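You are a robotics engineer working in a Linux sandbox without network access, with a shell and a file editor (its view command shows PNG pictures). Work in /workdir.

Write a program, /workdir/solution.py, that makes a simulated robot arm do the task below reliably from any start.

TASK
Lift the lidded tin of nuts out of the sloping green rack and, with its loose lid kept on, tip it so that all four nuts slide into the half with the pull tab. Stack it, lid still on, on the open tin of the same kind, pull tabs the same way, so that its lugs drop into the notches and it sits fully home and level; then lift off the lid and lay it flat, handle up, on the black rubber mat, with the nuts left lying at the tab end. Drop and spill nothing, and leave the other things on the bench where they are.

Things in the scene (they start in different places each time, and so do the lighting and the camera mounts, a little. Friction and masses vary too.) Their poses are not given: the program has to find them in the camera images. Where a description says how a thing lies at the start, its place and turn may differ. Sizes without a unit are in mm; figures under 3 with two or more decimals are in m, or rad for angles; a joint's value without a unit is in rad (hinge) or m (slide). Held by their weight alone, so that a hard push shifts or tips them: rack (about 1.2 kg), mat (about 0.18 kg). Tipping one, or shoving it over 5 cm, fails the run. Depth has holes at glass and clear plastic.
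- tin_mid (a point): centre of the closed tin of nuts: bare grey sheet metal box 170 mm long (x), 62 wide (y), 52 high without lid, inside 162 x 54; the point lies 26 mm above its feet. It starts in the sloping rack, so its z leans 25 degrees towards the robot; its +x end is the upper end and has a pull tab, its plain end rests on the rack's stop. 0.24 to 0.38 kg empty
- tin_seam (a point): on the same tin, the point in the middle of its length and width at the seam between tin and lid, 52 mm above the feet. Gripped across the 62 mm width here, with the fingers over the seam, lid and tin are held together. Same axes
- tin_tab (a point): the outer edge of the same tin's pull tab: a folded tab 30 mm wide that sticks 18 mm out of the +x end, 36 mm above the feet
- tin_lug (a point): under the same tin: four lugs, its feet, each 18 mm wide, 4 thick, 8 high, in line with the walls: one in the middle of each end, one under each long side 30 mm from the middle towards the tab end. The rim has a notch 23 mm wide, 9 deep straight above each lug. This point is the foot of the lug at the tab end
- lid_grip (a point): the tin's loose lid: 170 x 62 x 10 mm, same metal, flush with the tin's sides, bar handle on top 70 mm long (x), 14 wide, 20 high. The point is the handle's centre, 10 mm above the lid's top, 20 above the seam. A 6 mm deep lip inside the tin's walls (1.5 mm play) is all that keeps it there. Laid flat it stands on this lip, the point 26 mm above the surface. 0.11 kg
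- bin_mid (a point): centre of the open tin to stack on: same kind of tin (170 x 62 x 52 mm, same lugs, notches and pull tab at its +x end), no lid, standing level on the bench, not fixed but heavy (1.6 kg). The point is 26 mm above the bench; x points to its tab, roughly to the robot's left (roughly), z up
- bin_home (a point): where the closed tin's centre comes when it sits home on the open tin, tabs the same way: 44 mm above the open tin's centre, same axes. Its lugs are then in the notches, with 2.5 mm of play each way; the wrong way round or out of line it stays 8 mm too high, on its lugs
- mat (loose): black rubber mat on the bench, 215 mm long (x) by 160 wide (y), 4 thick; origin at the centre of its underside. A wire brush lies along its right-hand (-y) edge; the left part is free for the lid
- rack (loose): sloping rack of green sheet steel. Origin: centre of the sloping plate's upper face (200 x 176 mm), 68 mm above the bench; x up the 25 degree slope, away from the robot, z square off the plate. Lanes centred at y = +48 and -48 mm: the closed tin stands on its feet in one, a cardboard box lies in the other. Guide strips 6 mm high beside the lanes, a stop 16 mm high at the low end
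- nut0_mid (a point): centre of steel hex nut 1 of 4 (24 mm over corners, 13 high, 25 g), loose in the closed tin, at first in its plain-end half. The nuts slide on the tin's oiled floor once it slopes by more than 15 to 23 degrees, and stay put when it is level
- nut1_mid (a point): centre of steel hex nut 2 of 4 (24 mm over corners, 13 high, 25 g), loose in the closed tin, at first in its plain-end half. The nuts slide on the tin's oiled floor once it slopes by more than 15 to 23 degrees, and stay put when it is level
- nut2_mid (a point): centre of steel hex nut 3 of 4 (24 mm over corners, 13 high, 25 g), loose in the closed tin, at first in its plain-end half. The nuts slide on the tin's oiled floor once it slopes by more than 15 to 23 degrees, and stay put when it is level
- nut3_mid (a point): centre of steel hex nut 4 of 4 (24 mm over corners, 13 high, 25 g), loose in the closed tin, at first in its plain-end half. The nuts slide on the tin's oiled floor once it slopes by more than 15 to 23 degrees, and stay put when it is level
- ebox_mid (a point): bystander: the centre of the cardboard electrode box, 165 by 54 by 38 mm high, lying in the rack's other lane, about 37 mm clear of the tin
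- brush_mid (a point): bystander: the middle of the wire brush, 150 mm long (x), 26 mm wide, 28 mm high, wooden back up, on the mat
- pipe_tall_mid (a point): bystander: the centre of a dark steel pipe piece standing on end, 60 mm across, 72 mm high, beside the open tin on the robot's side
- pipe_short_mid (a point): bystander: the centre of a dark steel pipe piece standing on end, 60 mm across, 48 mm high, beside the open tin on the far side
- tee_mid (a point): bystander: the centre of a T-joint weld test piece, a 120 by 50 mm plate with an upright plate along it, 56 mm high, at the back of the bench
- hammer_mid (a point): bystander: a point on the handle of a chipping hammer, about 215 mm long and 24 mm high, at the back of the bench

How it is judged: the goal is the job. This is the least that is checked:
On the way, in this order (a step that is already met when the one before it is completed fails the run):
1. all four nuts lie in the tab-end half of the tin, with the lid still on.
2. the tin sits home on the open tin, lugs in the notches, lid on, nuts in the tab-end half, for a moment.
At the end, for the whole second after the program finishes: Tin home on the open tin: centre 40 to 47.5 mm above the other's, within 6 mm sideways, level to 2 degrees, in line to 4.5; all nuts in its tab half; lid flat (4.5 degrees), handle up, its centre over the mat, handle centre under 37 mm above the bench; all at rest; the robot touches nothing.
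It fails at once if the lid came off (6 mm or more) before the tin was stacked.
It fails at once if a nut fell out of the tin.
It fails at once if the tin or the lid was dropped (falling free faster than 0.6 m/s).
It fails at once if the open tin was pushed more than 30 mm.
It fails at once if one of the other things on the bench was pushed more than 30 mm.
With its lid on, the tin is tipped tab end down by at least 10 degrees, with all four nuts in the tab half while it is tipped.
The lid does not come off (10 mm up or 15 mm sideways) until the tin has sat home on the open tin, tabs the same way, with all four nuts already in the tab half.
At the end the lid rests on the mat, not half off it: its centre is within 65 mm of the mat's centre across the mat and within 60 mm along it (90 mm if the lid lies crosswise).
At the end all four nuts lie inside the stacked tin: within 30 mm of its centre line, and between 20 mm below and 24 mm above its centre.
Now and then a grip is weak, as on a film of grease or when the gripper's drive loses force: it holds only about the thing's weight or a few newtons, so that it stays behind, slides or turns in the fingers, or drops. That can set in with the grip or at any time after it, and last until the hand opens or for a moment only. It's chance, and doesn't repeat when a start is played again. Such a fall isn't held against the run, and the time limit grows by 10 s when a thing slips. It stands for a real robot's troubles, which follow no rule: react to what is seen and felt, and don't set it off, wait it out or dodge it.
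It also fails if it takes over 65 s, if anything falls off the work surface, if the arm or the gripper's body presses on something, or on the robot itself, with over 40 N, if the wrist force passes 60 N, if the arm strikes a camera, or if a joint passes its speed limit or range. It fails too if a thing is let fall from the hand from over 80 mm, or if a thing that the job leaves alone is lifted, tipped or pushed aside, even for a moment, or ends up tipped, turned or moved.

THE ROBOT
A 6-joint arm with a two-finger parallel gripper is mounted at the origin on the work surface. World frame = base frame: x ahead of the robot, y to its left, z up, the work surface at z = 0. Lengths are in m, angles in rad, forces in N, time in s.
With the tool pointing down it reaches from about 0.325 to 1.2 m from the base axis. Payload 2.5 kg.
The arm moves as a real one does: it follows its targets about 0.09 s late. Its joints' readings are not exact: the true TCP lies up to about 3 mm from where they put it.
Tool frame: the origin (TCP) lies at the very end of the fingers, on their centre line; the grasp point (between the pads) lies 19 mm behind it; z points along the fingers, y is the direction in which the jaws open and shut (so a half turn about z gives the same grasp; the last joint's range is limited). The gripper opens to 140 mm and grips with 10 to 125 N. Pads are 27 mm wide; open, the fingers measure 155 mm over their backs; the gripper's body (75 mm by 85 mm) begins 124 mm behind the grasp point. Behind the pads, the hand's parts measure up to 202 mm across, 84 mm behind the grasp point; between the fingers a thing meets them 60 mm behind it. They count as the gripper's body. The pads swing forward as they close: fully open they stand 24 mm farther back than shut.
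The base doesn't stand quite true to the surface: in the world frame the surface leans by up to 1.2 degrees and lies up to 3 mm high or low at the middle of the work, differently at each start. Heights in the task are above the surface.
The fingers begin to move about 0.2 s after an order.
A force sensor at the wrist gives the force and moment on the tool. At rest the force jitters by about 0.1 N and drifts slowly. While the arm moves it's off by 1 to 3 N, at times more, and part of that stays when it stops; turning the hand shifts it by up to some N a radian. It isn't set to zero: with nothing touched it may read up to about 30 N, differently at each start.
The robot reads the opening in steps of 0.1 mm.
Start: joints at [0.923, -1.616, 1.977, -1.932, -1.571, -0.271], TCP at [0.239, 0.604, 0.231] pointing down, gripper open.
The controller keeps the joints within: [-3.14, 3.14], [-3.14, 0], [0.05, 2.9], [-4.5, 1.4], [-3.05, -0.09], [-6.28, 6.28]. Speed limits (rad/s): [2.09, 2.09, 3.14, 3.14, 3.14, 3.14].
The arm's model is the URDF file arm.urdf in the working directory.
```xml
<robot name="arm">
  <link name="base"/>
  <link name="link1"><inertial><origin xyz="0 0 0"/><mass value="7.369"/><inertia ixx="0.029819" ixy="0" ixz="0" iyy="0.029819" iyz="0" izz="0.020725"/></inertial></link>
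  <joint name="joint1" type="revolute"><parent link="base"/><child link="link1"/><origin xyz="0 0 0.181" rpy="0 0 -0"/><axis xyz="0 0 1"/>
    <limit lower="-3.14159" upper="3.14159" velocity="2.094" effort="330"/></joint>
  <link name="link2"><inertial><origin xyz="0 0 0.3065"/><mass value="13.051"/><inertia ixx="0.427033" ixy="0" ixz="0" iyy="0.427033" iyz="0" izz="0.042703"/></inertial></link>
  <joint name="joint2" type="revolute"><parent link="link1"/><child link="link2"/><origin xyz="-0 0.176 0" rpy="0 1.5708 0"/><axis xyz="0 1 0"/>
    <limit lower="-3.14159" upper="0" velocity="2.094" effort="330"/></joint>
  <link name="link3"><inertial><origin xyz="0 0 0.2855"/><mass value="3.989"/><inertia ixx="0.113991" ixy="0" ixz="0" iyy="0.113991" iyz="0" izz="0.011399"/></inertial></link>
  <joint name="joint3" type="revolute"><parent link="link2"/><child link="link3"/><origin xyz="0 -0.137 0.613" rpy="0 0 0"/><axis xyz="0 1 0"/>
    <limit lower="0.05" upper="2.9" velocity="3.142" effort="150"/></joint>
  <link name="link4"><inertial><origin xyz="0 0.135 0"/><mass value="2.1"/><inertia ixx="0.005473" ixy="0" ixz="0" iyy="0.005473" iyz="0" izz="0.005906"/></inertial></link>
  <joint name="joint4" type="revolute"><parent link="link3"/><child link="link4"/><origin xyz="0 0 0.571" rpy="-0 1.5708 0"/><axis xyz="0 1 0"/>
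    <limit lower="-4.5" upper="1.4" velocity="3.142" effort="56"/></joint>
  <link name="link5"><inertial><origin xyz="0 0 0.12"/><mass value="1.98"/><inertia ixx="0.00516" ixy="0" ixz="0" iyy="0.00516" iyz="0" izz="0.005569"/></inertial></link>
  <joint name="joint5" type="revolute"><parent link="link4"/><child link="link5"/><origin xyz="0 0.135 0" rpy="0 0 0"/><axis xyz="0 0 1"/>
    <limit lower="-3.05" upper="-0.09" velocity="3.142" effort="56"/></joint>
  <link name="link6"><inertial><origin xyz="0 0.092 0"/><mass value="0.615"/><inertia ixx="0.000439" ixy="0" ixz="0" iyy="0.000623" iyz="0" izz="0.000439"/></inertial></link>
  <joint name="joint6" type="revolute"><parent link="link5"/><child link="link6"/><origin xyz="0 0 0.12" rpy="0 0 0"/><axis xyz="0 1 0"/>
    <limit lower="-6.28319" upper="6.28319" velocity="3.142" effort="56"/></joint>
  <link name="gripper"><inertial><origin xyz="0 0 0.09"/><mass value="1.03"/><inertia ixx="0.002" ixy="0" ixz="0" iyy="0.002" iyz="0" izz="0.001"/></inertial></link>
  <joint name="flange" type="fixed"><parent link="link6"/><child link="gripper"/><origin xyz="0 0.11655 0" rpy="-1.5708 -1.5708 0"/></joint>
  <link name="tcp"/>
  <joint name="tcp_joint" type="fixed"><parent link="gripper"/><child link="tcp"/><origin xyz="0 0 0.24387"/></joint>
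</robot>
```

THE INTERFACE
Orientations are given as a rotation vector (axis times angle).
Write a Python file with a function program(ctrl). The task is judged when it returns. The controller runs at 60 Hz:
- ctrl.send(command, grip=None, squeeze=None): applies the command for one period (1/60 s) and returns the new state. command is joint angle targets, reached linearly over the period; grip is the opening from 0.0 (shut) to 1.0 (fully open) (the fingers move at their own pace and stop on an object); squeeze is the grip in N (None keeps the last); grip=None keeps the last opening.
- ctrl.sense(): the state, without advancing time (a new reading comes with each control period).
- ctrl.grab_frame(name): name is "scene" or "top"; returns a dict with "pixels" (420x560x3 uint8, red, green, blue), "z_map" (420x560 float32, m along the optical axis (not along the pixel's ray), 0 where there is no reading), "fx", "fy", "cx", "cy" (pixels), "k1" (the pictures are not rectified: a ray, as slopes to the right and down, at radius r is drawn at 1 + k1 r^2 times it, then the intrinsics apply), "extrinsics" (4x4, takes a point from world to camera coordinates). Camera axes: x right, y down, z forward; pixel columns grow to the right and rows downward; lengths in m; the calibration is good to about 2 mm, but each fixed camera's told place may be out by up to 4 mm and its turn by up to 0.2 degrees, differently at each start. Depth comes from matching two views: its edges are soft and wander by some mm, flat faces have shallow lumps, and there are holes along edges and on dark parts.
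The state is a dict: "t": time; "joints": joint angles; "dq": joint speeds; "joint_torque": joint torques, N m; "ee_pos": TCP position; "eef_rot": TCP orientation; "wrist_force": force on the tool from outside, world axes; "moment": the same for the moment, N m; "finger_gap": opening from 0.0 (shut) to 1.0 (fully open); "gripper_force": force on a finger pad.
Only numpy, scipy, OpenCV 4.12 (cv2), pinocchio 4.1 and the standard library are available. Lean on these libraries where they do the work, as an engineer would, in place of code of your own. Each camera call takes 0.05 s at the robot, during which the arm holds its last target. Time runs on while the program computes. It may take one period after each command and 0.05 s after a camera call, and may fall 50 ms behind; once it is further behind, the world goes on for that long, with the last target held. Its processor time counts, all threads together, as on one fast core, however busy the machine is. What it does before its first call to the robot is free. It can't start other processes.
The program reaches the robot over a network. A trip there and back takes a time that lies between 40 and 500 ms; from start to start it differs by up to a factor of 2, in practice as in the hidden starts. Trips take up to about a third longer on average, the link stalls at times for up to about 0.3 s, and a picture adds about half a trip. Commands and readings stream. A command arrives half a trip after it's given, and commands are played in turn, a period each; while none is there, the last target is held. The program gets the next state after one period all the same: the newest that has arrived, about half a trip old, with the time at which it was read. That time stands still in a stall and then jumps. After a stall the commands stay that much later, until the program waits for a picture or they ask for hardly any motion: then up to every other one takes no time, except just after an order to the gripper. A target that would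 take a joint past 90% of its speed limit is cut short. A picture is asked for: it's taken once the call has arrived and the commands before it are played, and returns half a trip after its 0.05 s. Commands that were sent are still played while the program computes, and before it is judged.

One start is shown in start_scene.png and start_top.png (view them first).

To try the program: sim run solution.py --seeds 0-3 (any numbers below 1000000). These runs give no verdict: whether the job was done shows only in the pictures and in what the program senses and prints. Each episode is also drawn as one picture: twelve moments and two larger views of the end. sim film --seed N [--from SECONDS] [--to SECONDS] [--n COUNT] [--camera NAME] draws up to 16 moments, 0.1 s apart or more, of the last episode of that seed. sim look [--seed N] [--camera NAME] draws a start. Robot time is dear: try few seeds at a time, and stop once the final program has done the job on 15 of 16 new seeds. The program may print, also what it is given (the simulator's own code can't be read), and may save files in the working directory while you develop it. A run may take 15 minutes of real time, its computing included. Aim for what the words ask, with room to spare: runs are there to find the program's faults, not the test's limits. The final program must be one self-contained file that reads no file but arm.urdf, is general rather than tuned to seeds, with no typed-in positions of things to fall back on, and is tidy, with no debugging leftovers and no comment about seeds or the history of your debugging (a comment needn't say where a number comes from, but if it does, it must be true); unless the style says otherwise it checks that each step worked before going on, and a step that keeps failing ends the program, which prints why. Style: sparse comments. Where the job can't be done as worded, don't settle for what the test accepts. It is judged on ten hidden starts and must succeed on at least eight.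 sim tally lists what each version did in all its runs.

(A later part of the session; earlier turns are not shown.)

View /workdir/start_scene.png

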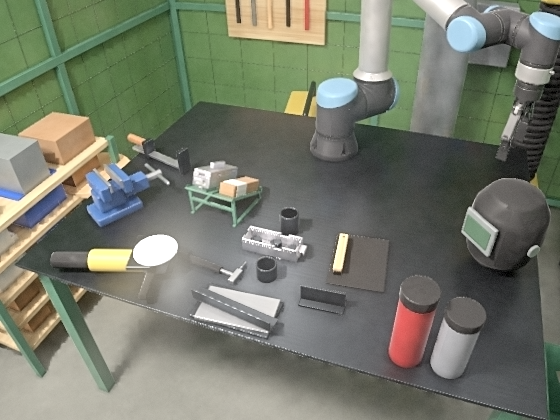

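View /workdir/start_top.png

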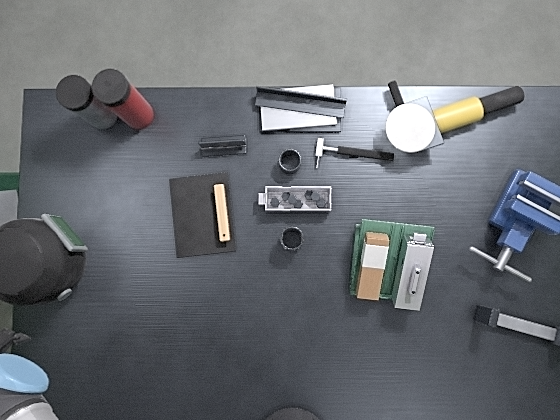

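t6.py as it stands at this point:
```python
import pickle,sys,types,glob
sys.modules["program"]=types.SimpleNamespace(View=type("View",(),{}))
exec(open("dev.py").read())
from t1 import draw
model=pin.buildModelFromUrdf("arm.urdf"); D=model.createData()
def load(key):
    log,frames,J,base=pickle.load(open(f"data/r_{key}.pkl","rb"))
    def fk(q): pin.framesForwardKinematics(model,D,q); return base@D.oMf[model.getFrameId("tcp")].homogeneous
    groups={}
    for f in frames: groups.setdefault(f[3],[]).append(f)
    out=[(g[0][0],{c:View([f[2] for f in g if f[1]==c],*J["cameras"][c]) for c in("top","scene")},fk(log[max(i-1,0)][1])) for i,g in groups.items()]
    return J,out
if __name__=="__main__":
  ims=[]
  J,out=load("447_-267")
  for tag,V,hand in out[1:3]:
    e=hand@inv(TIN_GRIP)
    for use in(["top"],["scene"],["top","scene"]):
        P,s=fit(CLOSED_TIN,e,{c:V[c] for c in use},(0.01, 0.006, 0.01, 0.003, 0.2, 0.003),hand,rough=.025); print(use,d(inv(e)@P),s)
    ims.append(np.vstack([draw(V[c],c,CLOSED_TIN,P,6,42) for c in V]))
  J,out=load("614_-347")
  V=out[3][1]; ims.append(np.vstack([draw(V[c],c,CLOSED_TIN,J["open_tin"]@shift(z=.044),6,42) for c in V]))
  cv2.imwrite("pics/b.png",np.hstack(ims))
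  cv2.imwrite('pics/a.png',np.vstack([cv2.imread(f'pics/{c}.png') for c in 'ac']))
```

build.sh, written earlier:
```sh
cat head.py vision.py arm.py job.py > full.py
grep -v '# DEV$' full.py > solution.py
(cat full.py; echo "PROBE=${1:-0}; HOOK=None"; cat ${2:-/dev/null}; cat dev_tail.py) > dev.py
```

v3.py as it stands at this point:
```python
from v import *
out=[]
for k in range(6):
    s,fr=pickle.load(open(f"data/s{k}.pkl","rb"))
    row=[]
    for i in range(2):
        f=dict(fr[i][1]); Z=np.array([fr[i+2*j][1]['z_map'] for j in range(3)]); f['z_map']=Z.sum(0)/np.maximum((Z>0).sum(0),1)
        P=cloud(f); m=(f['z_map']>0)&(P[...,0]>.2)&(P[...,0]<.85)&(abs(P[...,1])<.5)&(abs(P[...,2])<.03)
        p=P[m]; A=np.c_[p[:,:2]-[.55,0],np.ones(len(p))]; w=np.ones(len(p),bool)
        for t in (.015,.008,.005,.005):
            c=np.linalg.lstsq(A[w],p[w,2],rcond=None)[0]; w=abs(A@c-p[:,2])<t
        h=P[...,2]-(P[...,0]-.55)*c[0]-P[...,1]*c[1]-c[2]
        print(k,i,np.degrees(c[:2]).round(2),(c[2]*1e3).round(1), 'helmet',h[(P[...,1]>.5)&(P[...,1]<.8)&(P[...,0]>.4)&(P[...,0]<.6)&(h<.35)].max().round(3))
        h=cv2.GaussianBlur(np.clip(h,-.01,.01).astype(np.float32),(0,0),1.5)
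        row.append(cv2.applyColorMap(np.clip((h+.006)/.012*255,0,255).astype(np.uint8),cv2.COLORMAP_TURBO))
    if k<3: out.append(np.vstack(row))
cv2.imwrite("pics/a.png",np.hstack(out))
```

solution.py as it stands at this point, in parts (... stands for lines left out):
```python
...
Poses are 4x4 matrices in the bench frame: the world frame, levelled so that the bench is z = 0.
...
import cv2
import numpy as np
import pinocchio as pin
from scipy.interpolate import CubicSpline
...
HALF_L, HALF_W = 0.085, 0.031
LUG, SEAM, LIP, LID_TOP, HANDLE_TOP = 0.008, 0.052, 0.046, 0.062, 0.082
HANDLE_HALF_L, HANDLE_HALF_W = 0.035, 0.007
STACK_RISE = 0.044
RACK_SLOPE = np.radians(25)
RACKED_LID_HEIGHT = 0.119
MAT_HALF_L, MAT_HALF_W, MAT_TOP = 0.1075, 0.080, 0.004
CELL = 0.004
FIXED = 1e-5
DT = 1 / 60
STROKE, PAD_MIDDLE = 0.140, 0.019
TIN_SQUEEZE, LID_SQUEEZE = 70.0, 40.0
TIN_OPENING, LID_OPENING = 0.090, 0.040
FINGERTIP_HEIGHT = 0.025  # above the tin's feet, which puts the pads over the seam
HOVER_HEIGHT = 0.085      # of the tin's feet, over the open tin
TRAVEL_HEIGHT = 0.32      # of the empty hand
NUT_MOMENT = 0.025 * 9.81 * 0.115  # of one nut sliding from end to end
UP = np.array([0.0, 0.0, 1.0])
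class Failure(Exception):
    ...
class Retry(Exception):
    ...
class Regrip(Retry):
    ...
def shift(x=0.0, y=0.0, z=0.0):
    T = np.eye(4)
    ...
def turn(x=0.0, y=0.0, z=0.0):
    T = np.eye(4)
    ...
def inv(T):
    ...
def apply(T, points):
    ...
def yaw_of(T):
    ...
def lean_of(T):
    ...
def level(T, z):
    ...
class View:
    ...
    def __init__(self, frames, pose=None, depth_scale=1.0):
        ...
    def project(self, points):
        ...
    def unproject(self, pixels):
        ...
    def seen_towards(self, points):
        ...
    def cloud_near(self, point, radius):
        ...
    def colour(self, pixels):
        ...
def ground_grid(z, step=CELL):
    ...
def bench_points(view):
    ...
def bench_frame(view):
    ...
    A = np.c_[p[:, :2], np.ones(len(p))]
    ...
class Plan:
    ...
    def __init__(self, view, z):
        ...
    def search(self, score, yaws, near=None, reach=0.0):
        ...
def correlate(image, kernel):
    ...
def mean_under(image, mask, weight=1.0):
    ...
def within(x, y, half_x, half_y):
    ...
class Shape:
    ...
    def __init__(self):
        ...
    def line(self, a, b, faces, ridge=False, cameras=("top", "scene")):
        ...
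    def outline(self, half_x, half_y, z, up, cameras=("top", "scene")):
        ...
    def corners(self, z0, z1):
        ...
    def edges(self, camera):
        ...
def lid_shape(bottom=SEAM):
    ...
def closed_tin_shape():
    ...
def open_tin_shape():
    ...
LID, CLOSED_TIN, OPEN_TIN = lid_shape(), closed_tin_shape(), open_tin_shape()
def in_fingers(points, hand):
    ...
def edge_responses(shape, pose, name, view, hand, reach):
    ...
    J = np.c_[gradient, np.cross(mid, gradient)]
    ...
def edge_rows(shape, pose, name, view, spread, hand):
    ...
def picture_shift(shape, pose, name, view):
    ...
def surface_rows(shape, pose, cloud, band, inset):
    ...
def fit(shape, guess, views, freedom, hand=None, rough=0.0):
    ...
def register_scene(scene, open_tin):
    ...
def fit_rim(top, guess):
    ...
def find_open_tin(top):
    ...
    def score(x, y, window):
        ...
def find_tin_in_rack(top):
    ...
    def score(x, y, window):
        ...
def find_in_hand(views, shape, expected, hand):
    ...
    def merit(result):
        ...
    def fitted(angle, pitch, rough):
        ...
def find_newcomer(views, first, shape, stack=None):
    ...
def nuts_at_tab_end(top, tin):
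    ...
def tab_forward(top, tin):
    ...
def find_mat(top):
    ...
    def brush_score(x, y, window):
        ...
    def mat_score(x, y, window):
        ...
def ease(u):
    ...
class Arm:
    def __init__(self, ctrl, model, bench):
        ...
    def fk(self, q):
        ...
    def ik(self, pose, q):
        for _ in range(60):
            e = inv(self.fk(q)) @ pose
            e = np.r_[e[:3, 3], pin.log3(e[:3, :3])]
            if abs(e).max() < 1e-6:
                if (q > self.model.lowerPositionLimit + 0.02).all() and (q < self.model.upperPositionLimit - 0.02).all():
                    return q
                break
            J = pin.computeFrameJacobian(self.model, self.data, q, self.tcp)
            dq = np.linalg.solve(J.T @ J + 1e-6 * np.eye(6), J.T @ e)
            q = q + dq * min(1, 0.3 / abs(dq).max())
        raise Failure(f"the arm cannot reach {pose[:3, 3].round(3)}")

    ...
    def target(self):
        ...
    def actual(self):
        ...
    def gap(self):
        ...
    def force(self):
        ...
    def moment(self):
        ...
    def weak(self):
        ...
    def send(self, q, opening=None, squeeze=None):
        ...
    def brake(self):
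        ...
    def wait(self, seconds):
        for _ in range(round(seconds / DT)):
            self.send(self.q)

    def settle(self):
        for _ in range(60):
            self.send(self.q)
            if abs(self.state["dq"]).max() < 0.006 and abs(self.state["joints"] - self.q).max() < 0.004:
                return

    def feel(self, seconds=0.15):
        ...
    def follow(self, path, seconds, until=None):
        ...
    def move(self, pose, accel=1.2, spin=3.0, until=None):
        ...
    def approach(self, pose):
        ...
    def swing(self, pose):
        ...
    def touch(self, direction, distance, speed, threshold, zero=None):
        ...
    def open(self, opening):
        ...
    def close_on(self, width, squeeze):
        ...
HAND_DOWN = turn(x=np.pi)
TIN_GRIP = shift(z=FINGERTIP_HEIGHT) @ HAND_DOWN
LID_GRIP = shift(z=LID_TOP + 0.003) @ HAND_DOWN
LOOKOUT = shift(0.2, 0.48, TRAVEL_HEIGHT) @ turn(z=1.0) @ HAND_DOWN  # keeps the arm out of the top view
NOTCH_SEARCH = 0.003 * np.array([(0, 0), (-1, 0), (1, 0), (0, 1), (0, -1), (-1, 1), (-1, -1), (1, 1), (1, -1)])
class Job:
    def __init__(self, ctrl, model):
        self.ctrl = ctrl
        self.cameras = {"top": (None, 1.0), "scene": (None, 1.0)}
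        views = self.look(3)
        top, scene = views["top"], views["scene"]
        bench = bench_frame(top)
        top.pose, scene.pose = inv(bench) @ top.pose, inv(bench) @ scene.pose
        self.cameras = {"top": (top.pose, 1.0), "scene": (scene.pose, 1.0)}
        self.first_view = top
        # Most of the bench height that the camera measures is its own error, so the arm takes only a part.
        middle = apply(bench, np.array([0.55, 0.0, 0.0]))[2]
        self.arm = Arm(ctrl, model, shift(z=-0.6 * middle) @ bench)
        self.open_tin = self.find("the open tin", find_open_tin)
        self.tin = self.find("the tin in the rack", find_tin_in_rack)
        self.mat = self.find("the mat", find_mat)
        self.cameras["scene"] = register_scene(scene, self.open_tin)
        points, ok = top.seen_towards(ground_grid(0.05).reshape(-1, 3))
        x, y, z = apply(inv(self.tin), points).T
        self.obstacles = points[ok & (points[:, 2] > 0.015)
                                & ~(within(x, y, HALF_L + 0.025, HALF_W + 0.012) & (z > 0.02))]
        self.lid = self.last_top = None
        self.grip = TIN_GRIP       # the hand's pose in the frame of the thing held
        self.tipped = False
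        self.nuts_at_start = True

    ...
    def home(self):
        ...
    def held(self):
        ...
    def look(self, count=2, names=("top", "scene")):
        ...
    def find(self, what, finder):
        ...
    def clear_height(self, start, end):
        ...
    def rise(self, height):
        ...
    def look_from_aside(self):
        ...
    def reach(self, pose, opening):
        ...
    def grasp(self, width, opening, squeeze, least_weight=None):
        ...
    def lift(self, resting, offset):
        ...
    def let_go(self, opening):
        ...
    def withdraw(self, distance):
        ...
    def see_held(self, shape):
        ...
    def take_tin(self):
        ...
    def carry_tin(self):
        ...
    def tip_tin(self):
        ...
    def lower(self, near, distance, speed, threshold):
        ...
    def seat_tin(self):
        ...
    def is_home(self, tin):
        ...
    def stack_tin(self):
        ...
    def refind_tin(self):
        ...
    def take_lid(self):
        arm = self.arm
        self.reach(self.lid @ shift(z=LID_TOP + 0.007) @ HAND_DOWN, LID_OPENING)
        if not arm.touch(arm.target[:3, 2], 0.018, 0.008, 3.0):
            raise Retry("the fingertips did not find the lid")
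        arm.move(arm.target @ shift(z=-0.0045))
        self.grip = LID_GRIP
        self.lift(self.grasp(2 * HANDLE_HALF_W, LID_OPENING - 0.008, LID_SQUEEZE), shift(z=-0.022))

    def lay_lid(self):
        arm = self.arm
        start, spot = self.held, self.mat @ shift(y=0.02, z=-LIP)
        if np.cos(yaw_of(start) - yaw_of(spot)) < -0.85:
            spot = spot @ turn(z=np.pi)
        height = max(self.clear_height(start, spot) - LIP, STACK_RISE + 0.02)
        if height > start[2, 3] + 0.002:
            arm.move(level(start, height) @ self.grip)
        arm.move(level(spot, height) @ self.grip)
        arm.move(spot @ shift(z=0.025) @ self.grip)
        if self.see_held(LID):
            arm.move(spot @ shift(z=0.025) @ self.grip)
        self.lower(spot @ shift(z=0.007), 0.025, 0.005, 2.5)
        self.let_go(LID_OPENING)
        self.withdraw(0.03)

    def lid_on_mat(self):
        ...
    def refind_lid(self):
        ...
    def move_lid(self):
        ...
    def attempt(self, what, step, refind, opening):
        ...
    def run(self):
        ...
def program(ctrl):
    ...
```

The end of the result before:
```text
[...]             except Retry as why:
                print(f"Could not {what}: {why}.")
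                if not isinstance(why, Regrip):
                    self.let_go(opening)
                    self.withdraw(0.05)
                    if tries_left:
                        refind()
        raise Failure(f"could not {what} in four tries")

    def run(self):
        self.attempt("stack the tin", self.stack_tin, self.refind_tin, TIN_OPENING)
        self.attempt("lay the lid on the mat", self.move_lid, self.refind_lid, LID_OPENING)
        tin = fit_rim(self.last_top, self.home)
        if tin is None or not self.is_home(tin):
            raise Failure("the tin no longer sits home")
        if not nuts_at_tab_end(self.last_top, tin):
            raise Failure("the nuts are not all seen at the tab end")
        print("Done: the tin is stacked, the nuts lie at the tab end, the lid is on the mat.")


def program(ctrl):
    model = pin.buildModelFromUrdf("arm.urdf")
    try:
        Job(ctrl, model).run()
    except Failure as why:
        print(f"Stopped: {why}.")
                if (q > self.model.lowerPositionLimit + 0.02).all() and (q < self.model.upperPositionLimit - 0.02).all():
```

```bash
cd /workdir; python - <<'E'
def rep(a,b):
    global s
    assert a in s,a
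    s=s.replace(a,b)
s=open("arm.py").read()
rep('''            if abs(e).max() < 1e-6:
                if (q > self.model.lowerPositionLimit + 0.02).all() and (q < self.model.upperPositionLimit - 0.02).all():
                    return q
                break
''','''            room = np.minimum(q - self.model.lowerPositionLimit, self.model.upperPositionLimit - q)
            if abs(e).max() < 1e-6 and room.min() > 0.02:
                return q
''')
rep('''            self.send(self.q)
            if abs(self.state["dq"]).max() < 0.006 and abs(self.state["joints"] - self.q).max() < 0.004:
                return
''','''            then = self.state["t"]
            self.send(self.q)
            if (self.state["t"] > then and abs(self.state["dq"]).max() < 0.006
                    and abs(self.state["joints"] - self.q).max() < 0.0025):
                return
''')
open("arm.py","w").write(s)
s=open("job.py").read()
rep("shift(z=-0.022))","shift(z=-0.028))"); rep("STACK_RISE + 0.02)","STACK_RISE + 0.028)")
rep("if height > start[2, 3] + 0.002:","if height > start[2, 3] + 0.005:")
rep("        # Most of the bench height that the camera measures is its own error, so the arm takes only a part.","        # The camera's height error is larger than the bench's true offset, so the arm takes only a part.")
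open("job.py","w").write(s)
E
sh build.sh
cat > t9.py <<'E'
from t6 import *
ims=[]
for key in ("492_188","637_-183","447_-267","578_304","628_376","520_-59"):
    J,out=load(key); a,b=out[0][1]["top"],out[-1][1]["top"]
    g=lambda v:np.log(v.rgb.mean(2)+10)
    ims.append(np.dstack([a.rgb.mean(2),a.rgb.mean(2),b.rgb.mean(2)])[125:325,100:450].clip(0,255).astype(np.uint8))
cv2.imwrite("pics/a.png",cv2.resize(np.vstack([np.hstack(ims[i:i+2]) for i in(0,2,4)]),None,fx=2.5,fy=2.5,interpolation=cv2.INTER_CUBIC))
E
python t9.py; sim run solution.py --seeds 100-107
```

View /workdir/pics/a.png

```text
seed 100: ran (41.2 s, 1.05 s of it while the program computed)
  peaks (forces smoothed over 0.04 s; joint_speed as a share of its limit): {'wrist_N': 11.91, 'joint_speed': 0.69}
  printed:
    The grip is weak: gripping again.
    Done: the tin is stacked, the nuts lie at the tab end, the lid is on the mat.
seed 101: ran (37.46 s, 1.07 s of it while the program computed)
  peaks (forces smoothed over 0.04 s; joint_speed as a share of its limit): {'wrist_N': 16.08, 'joint_speed': 0.7}
  printed:
    Done: the tin is stacked, the nuts lie at the tab end, the lid is on the mat.
seed 102: ran (37.98 s, 1.32 s of it while the program computed)
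  peaks (forces smoothed over 0.04 s; joint_speed as a share of its limit): {'wrist_N': 14.41, 'joint_speed': 0.7}
  printed:
    Done: the tin is stacked, the nuts lie at the tab end, the lid is on the mat.
seed 103: ran (43.03 s, 1.07 s of it while the program computed)
  peaks (forces smoothed over 0.04 s; joint_speed as a share of its limit): {'wrist_N': 15.62, 'joint_speed': 0.7}
  printed:
    The grip is weak: gripping again.
    The grip is weak: gripping again.
    Done: the tin is stacked, the nuts lie at the tab end, the lid is on the mat.
seed 104: ran (40.98 s, 1.31 s of it while the program computed)
  peaks (forces smoothed over 0.04 s; joint_speed as a share of its limit): {'wrist_N': 18.64, 'joint_speed': 0.7}
  printed:
    The grip is weak: gripping again.
    The grip is weak: gripping again.
    Done: the tin is stacked, the nuts lie at the tab end, the lid is on the mat.
seed 105: ran (35.46 s, 1.0 s of it while the program computed)
  peaks (forces smoothed over 0.04 s; joint_speed as a share of its limit): {'wrist_N': 13.22, 'joint_speed': 0.7}
  printed:
    Done: the tin is stacked, the nuts lie at the tab end, the lid is on the mat.
seed 106: ran (36.67 s, 1.21 s of it while the program computed)
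  peaks (forces smoothed over 0.04 s; joint_speed as a share of its limit): {'wrist_N': 15.02, 'joint_speed': 0.7}
  printed:
    Done: the tin is stacked, the nuts lie at the tab end, the lid is on the mat.
seed 107: ran (38.25 s, 0.97 s of it while the program computed)
  peaks (forces smoothed over 0.04 s; joint_speed as a share of its limit): {'wrist_N': 13.11, 'joint_speed': 0.69}
  printed:
    Done: the tin is stacked, the nuts lie at the tab end, the lid is on the mat.
seed 100 drawn, picture: /workdir/pics/film_48_100.png
seed 101 drawn, picture: /workdir/pics/film_48_101.png
seed 102 drawn, picture: /workdir/pics/film_48_102.png
seed 103 drawn, picture: /workdir/pics/film_48_103.png
seed 104 drawn, picture: /workdir/pics/film_48_104.png
seed 105 drawn, picture: /workdir/pics/film_48_105.png
seed 106 drawn, picture: /workdir/pics/film_48_106.png
seed 107 drawn, picture: /workdir/pics/film_48_107.png
8 run
```

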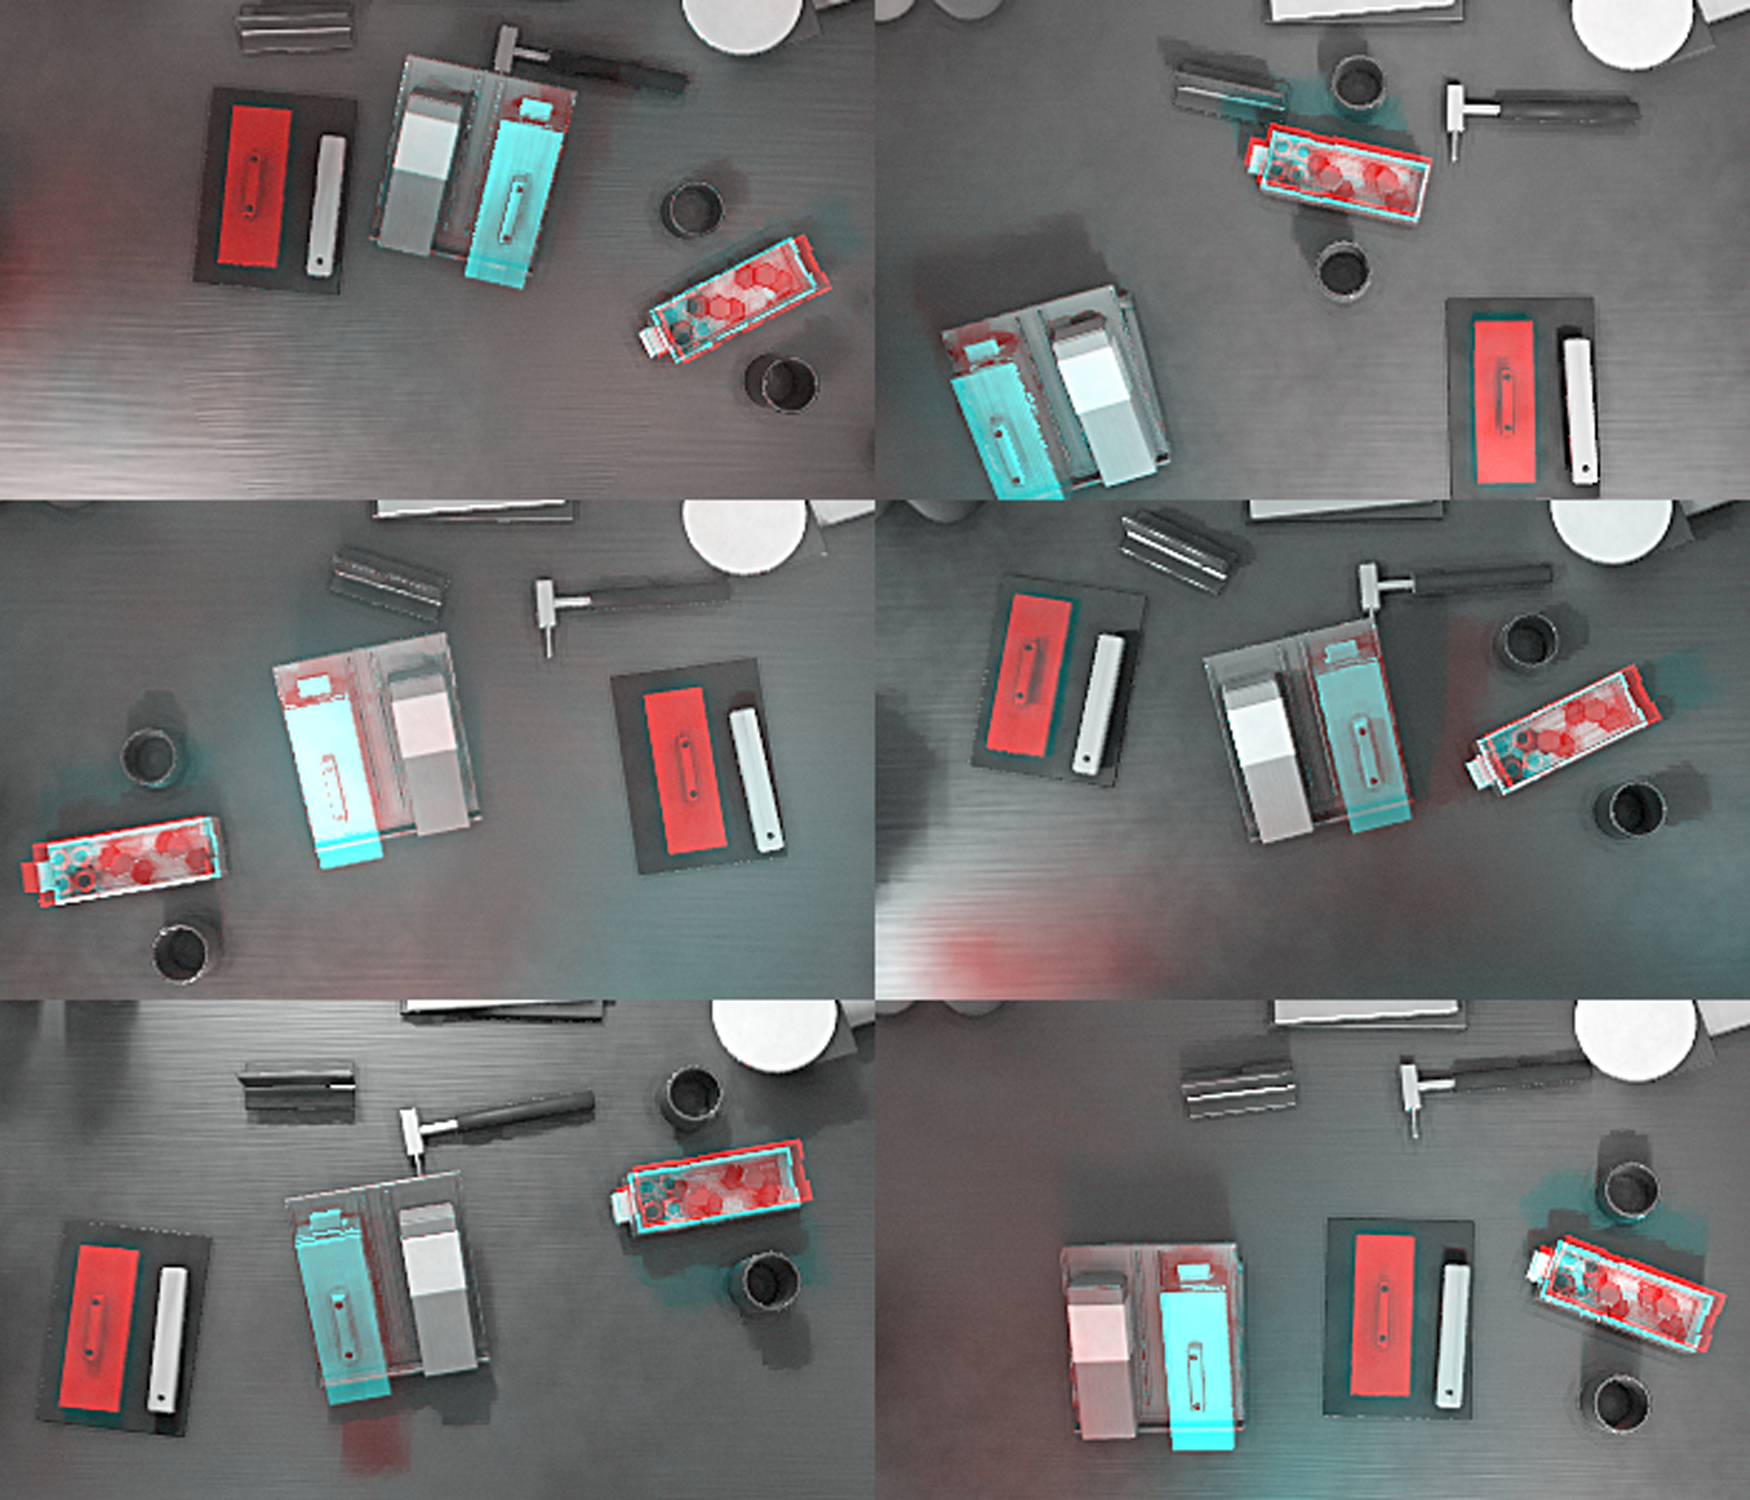

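```bash
cd /workdir; sim run solution.py --seeds 108-115 | grep -v drawn; python - <<'E'
import cv2,glob,numpy as np
for name,r in (("a",range(100,108)),("b",range(108,116))):
    I=[cv2.imread(sorted(glob.glob(f"pics/film_*_{s}.png"))[-1]) for s in r]
    I=[np.hstack([i[810:1030,90:500],i[810:1030,740:1080]]) for i in I]
    cv2.imwrite(f"pics/{name}.png",cv2.resize(np.vstack([np.hstack(I[k:k+2]) for k in range(0,8,2)]),None,fx=1.3,fy=1.3,interpolation=cv2.INTER_CUBIC))
E
```

View /workdir/pics/a.png

View /workdir/pics/b.png

```text
seed 108: ran (37.08 s, 0.92 s of it while the program computed)
  peaks (forces smoothed over 0.04 s; joint_speed as a share of its limit): {'wrist_N': 17.83, 'joint_speed': 0.7}
  printed:
    Done: the tin is stacked, the nuts lie at the tab end, the lid is on the mat.
seed 109: ran (37.14 s, 0.95 s of it while the program computed)
  peaks (forces smoothed over 0.04 s; joint_speed as a share of its limit): {'wrist_N': 12.54, 'joint_speed': 0.7}
  printed:
    Done: the tin is stacked, the nuts lie at the tab end, the lid is on the mat.
seed 110: ran (39.1 s, 0.99 s of it while the program computed)
  peaks (forces smoothed over 0.04 s; joint_speed as a share of its limit): {'wrist_N': 18.91, 'joint_speed': 0.7}
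  printed:
    The grip is weak: gripping again.
    Done: the tin is stacked, the nuts lie at the tab end, the lid is on the mat.
seed 111: ran (37.6 s, 0.98 s of it while the program computed)
  peaks (forces smoothed over 0.04 s; joint_speed as a share of its limit): {'wrist_N': 18.43, 'joint_speed': 0.7}
  printed:
    Done: the tin is stacked, the nuts lie at the tab end, the lid is on the mat.
seed 112: ran (35.63 s, 1.23 s of it while the program computed)
  peaks (forces smoothed over 0.04 s; joint_speed as a share of its limit): {'wrist_N': 14.77, 'joint_speed': 0.7}
  printed:
    Done: the tin is stacked, the nuts lie at the tab end, the lid is on the mat.
seed 113: ran (36.05 s, 1.38 s of it while the program computed)
  peaks (forces smoothed over 0.04 s; joint_speed as a share of its limit): {'wrist_N': 12.64, 'joint_speed': 0.7}
  printed:
    Done: the tin is stacked, the nuts lie at the tab end, the lid is on the mat.
seed 114: ran (40.29 s, 1.01 s of it while the program computed)
  peaks (forces smoothed over 0.04 s; joint_speed as a share of its limit): {'wrist_N': 16.41, 'joint_speed': 0.7}
  printed:
    The grip is weak: gripping again.
    Done: the tin is stacked, the nuts lie at the tab end, the lid is on the mat.
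seed 115: ran (36.21 s, 0.94 s of it while the program computed)
  peaks (forces smoothed over 0.04 s; joint_speed as a share of its limit): {'wrist_N': 17.38, 'joint_speed': 0.7}
  printed:
    Done: the tin is stacked, the nuts lie at the tab end, the lid is on the mat.
8 run
```

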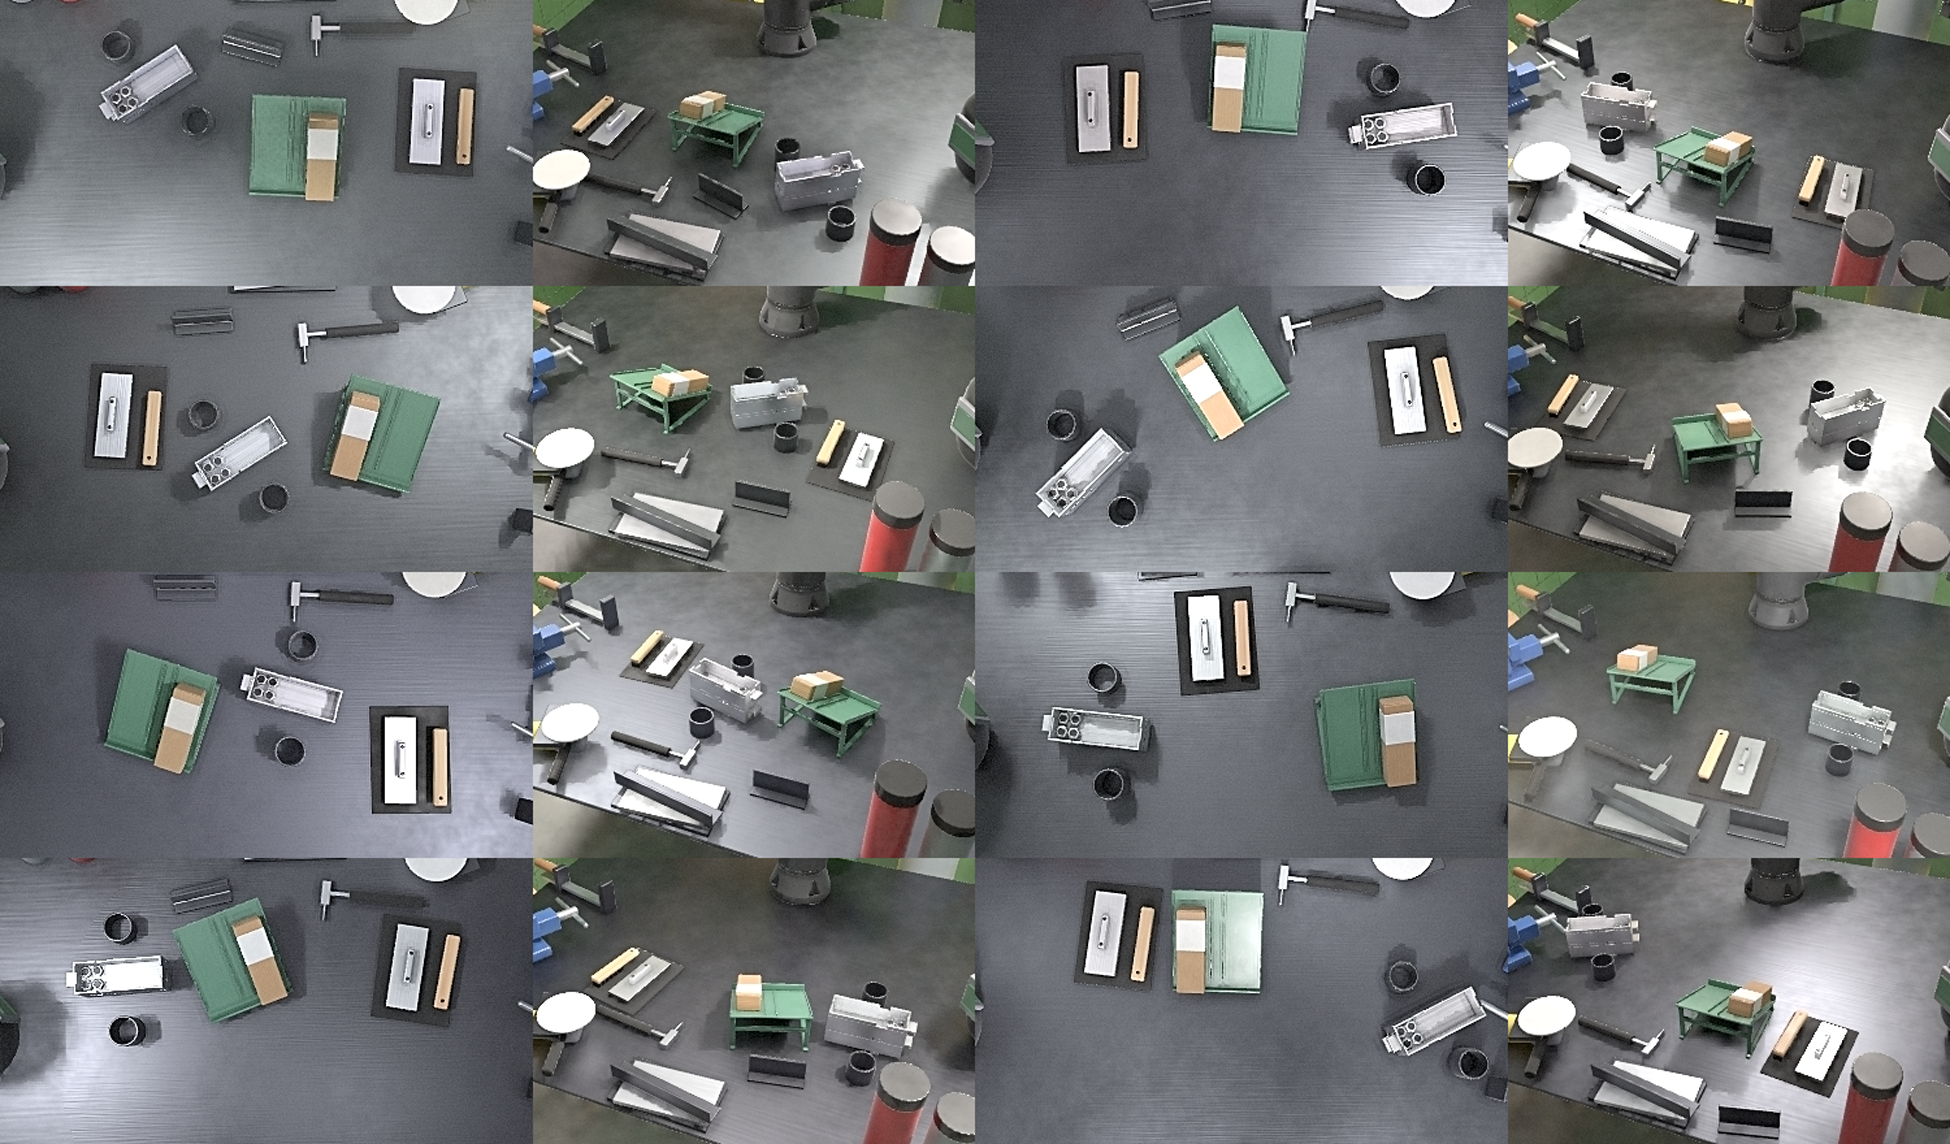

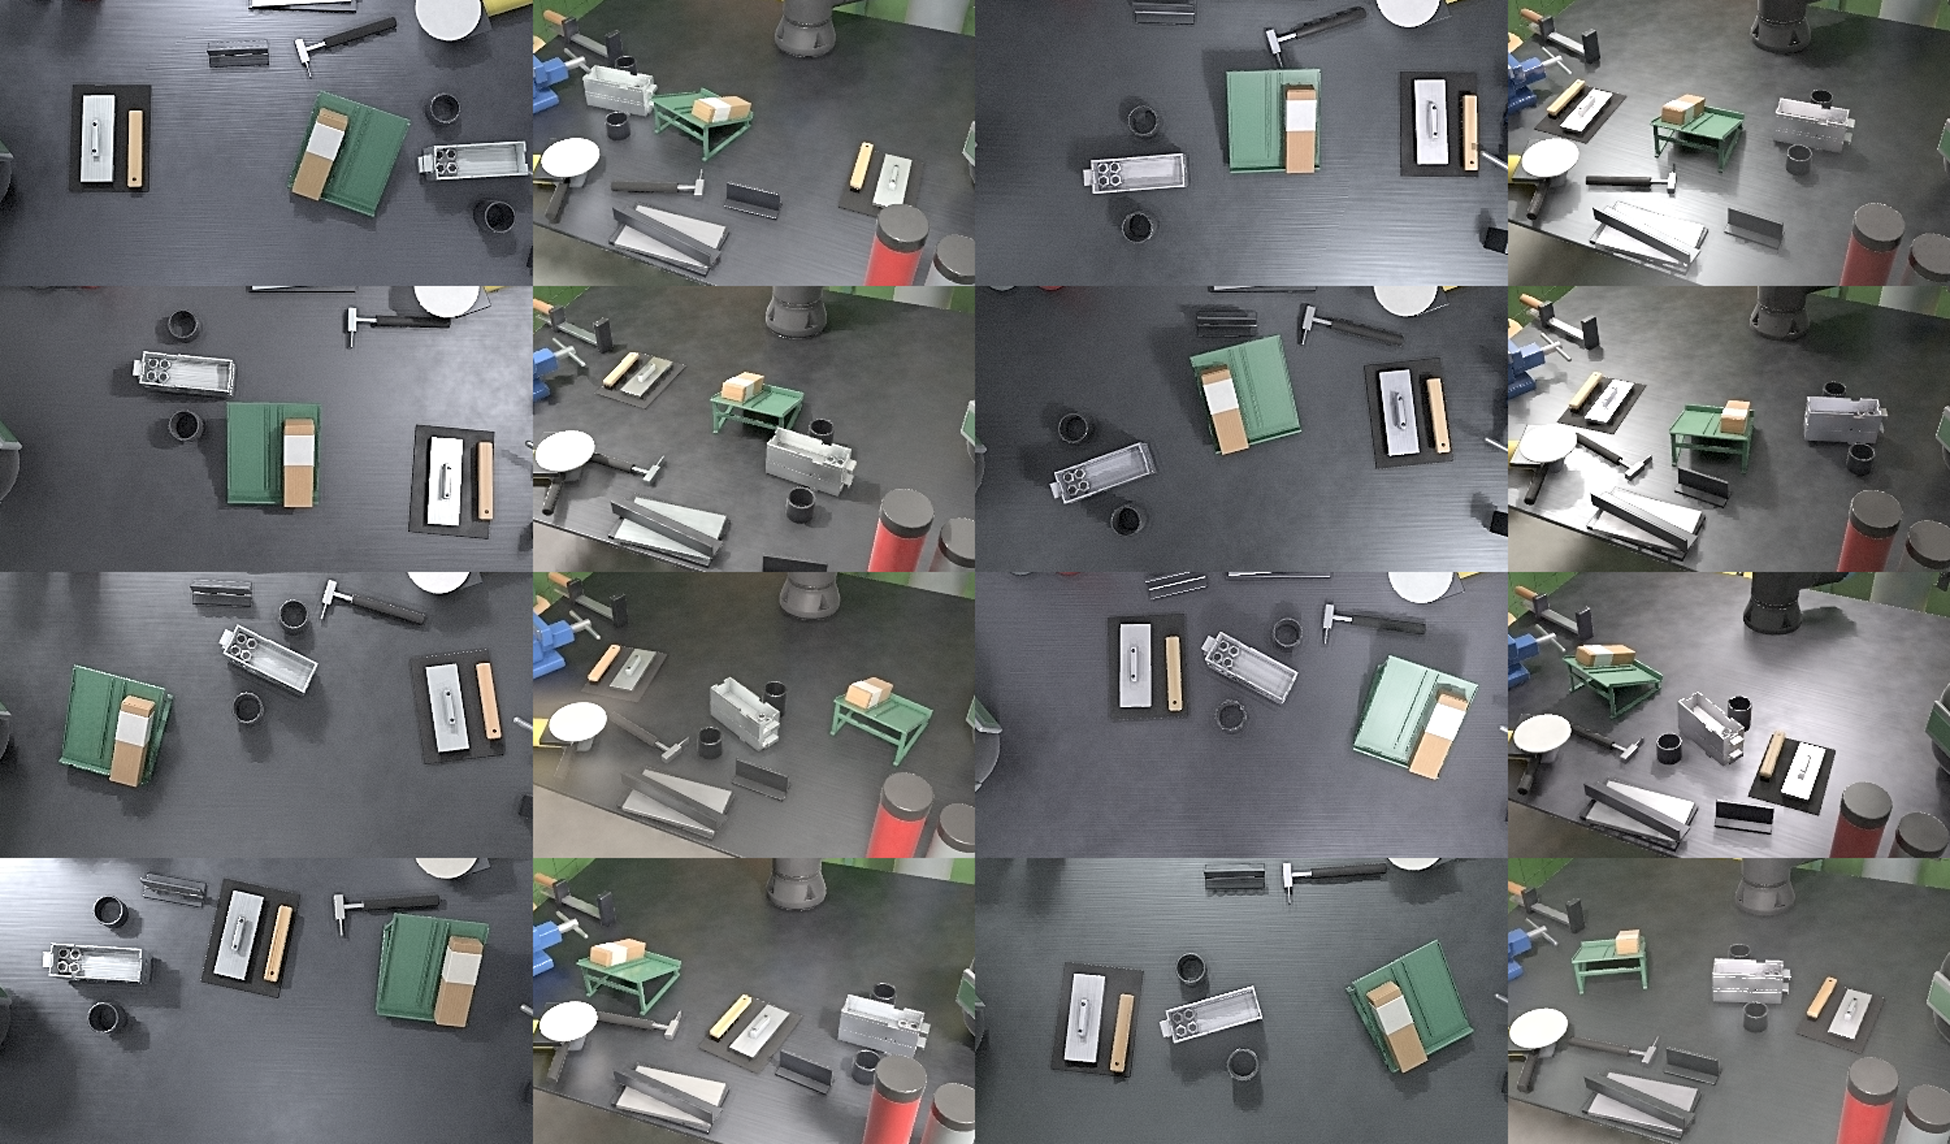

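```bash
cd /workdir; mkdir -p dev; for f in *.py build.sh data; do [ $f != solution.py ] && mv $f dev/; done; rm -rf __pycache__; grep -nE "DEV|seed|pickle|open\(\"" solution.py; grep -n "#" solution.py; wc -l solution.py; sim tally solution.py; ls
```

```text
27:FINGERTIP_HEIGHT = 0.025  # above the tin's feet, which puts the pads over the seam
28:HOVER_HEIGHT = 0.085      # of the tin's feet, over the open tin
29:TRAVEL_HEIGHT = 0.32      # of the empty hand
30:NUT_MOMENT = 0.025 * 9.81 * 0.115  # of one nut sliding from end to end
78:# ---------------------------------------------------------------- vision
529:# ---------------------------------------------------------------- arm
670:            # Staying just ahead of the readings keeps the force low when the link stalls.
702:# ---------------------------------------------------------------- the job
707:LOOKOUT = shift(0.2, 0.48, TRAVEL_HEIGHT) @ turn(z=1.0) @ HAND_DOWN  # keeps the arm out of the top view
721:        # The camera's height error is larger than the bench's true offset, so the arm takes only a part.
733:        self.grip = TIN_GRIP       # the hand's pose in the frame of the thing held
793:            # A sound grip carries a push on the support; a weak one slides.
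1006 solution.py
versions 1-1: 6 runs
version 2, ex1.py: 2 runs, on seeds 0-1; peak wrist force 15 N, highest fall 5 mm, largest shift of a thing to be left alone 1 mm
version 3, dev.py: 4 runs, on seeds 2-5; peak wrist force 52 N, highest fall 6 mm, largest shift of a thing to be left alone 1 mm
version 4, dev.py: 4 runs, on seeds 4-7; peak wrist force 20 N, highest fall 7 mm, largest shift of a thing to be left alone 1 mm
version 5, cap.py: 17 runs, on seeds 6,8-23; peak wrist force 0 N, highest fall 0 mm, largest shift of a thing to be left alone 0 mm
version 6, fa.py: 1 runs, on seeds 6; peak wrist force 16 N, highest fall 106 mm, largest shift of a thing to be left alone 1 mm
version 7, fb.py: 1 runs, on seeds 8; peak wrist force 42 N, highest fall 17 mm, largest shift of a thing to be left alone 1 mm
version 8, fc.py: 1 runs, on seeds 9; peak wrist force 16 N, highest fall 6 mm, largest shift of a thing to be left alone 0 mm
version 9, fa.py: 1 runs, on seeds 6; peak wrist force 14 N, highest fall 9 mm, largest shift of a thing to be left alone 0 mm
version 10, fb.py: 1 runs, on seeds 10; peak wrist force 12 N, highest fall 0 mm, largest shift of a thing to be left alone 1 mm
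version 11, fc.py: 1 runs, on seeds 11; peak wrist force 21 N, highest fall 6 mm, largest shift of a thing to be left alone 1 mm
version 12, fb.py: 1 runs, on seeds 10; peak wrist force 15 N, highest fall 5 mm, largest shift of a thing to be left alone 1 mm
version 13, solution.py as it stands: 16 runs, on seeds 100-115; peak wrist force 19 N, highest fall 7 mm, largest shift of a thing to be left alone 1 mm
arm.urdf
dev
pics
solution.py
start_scene.png
start_top.png
```

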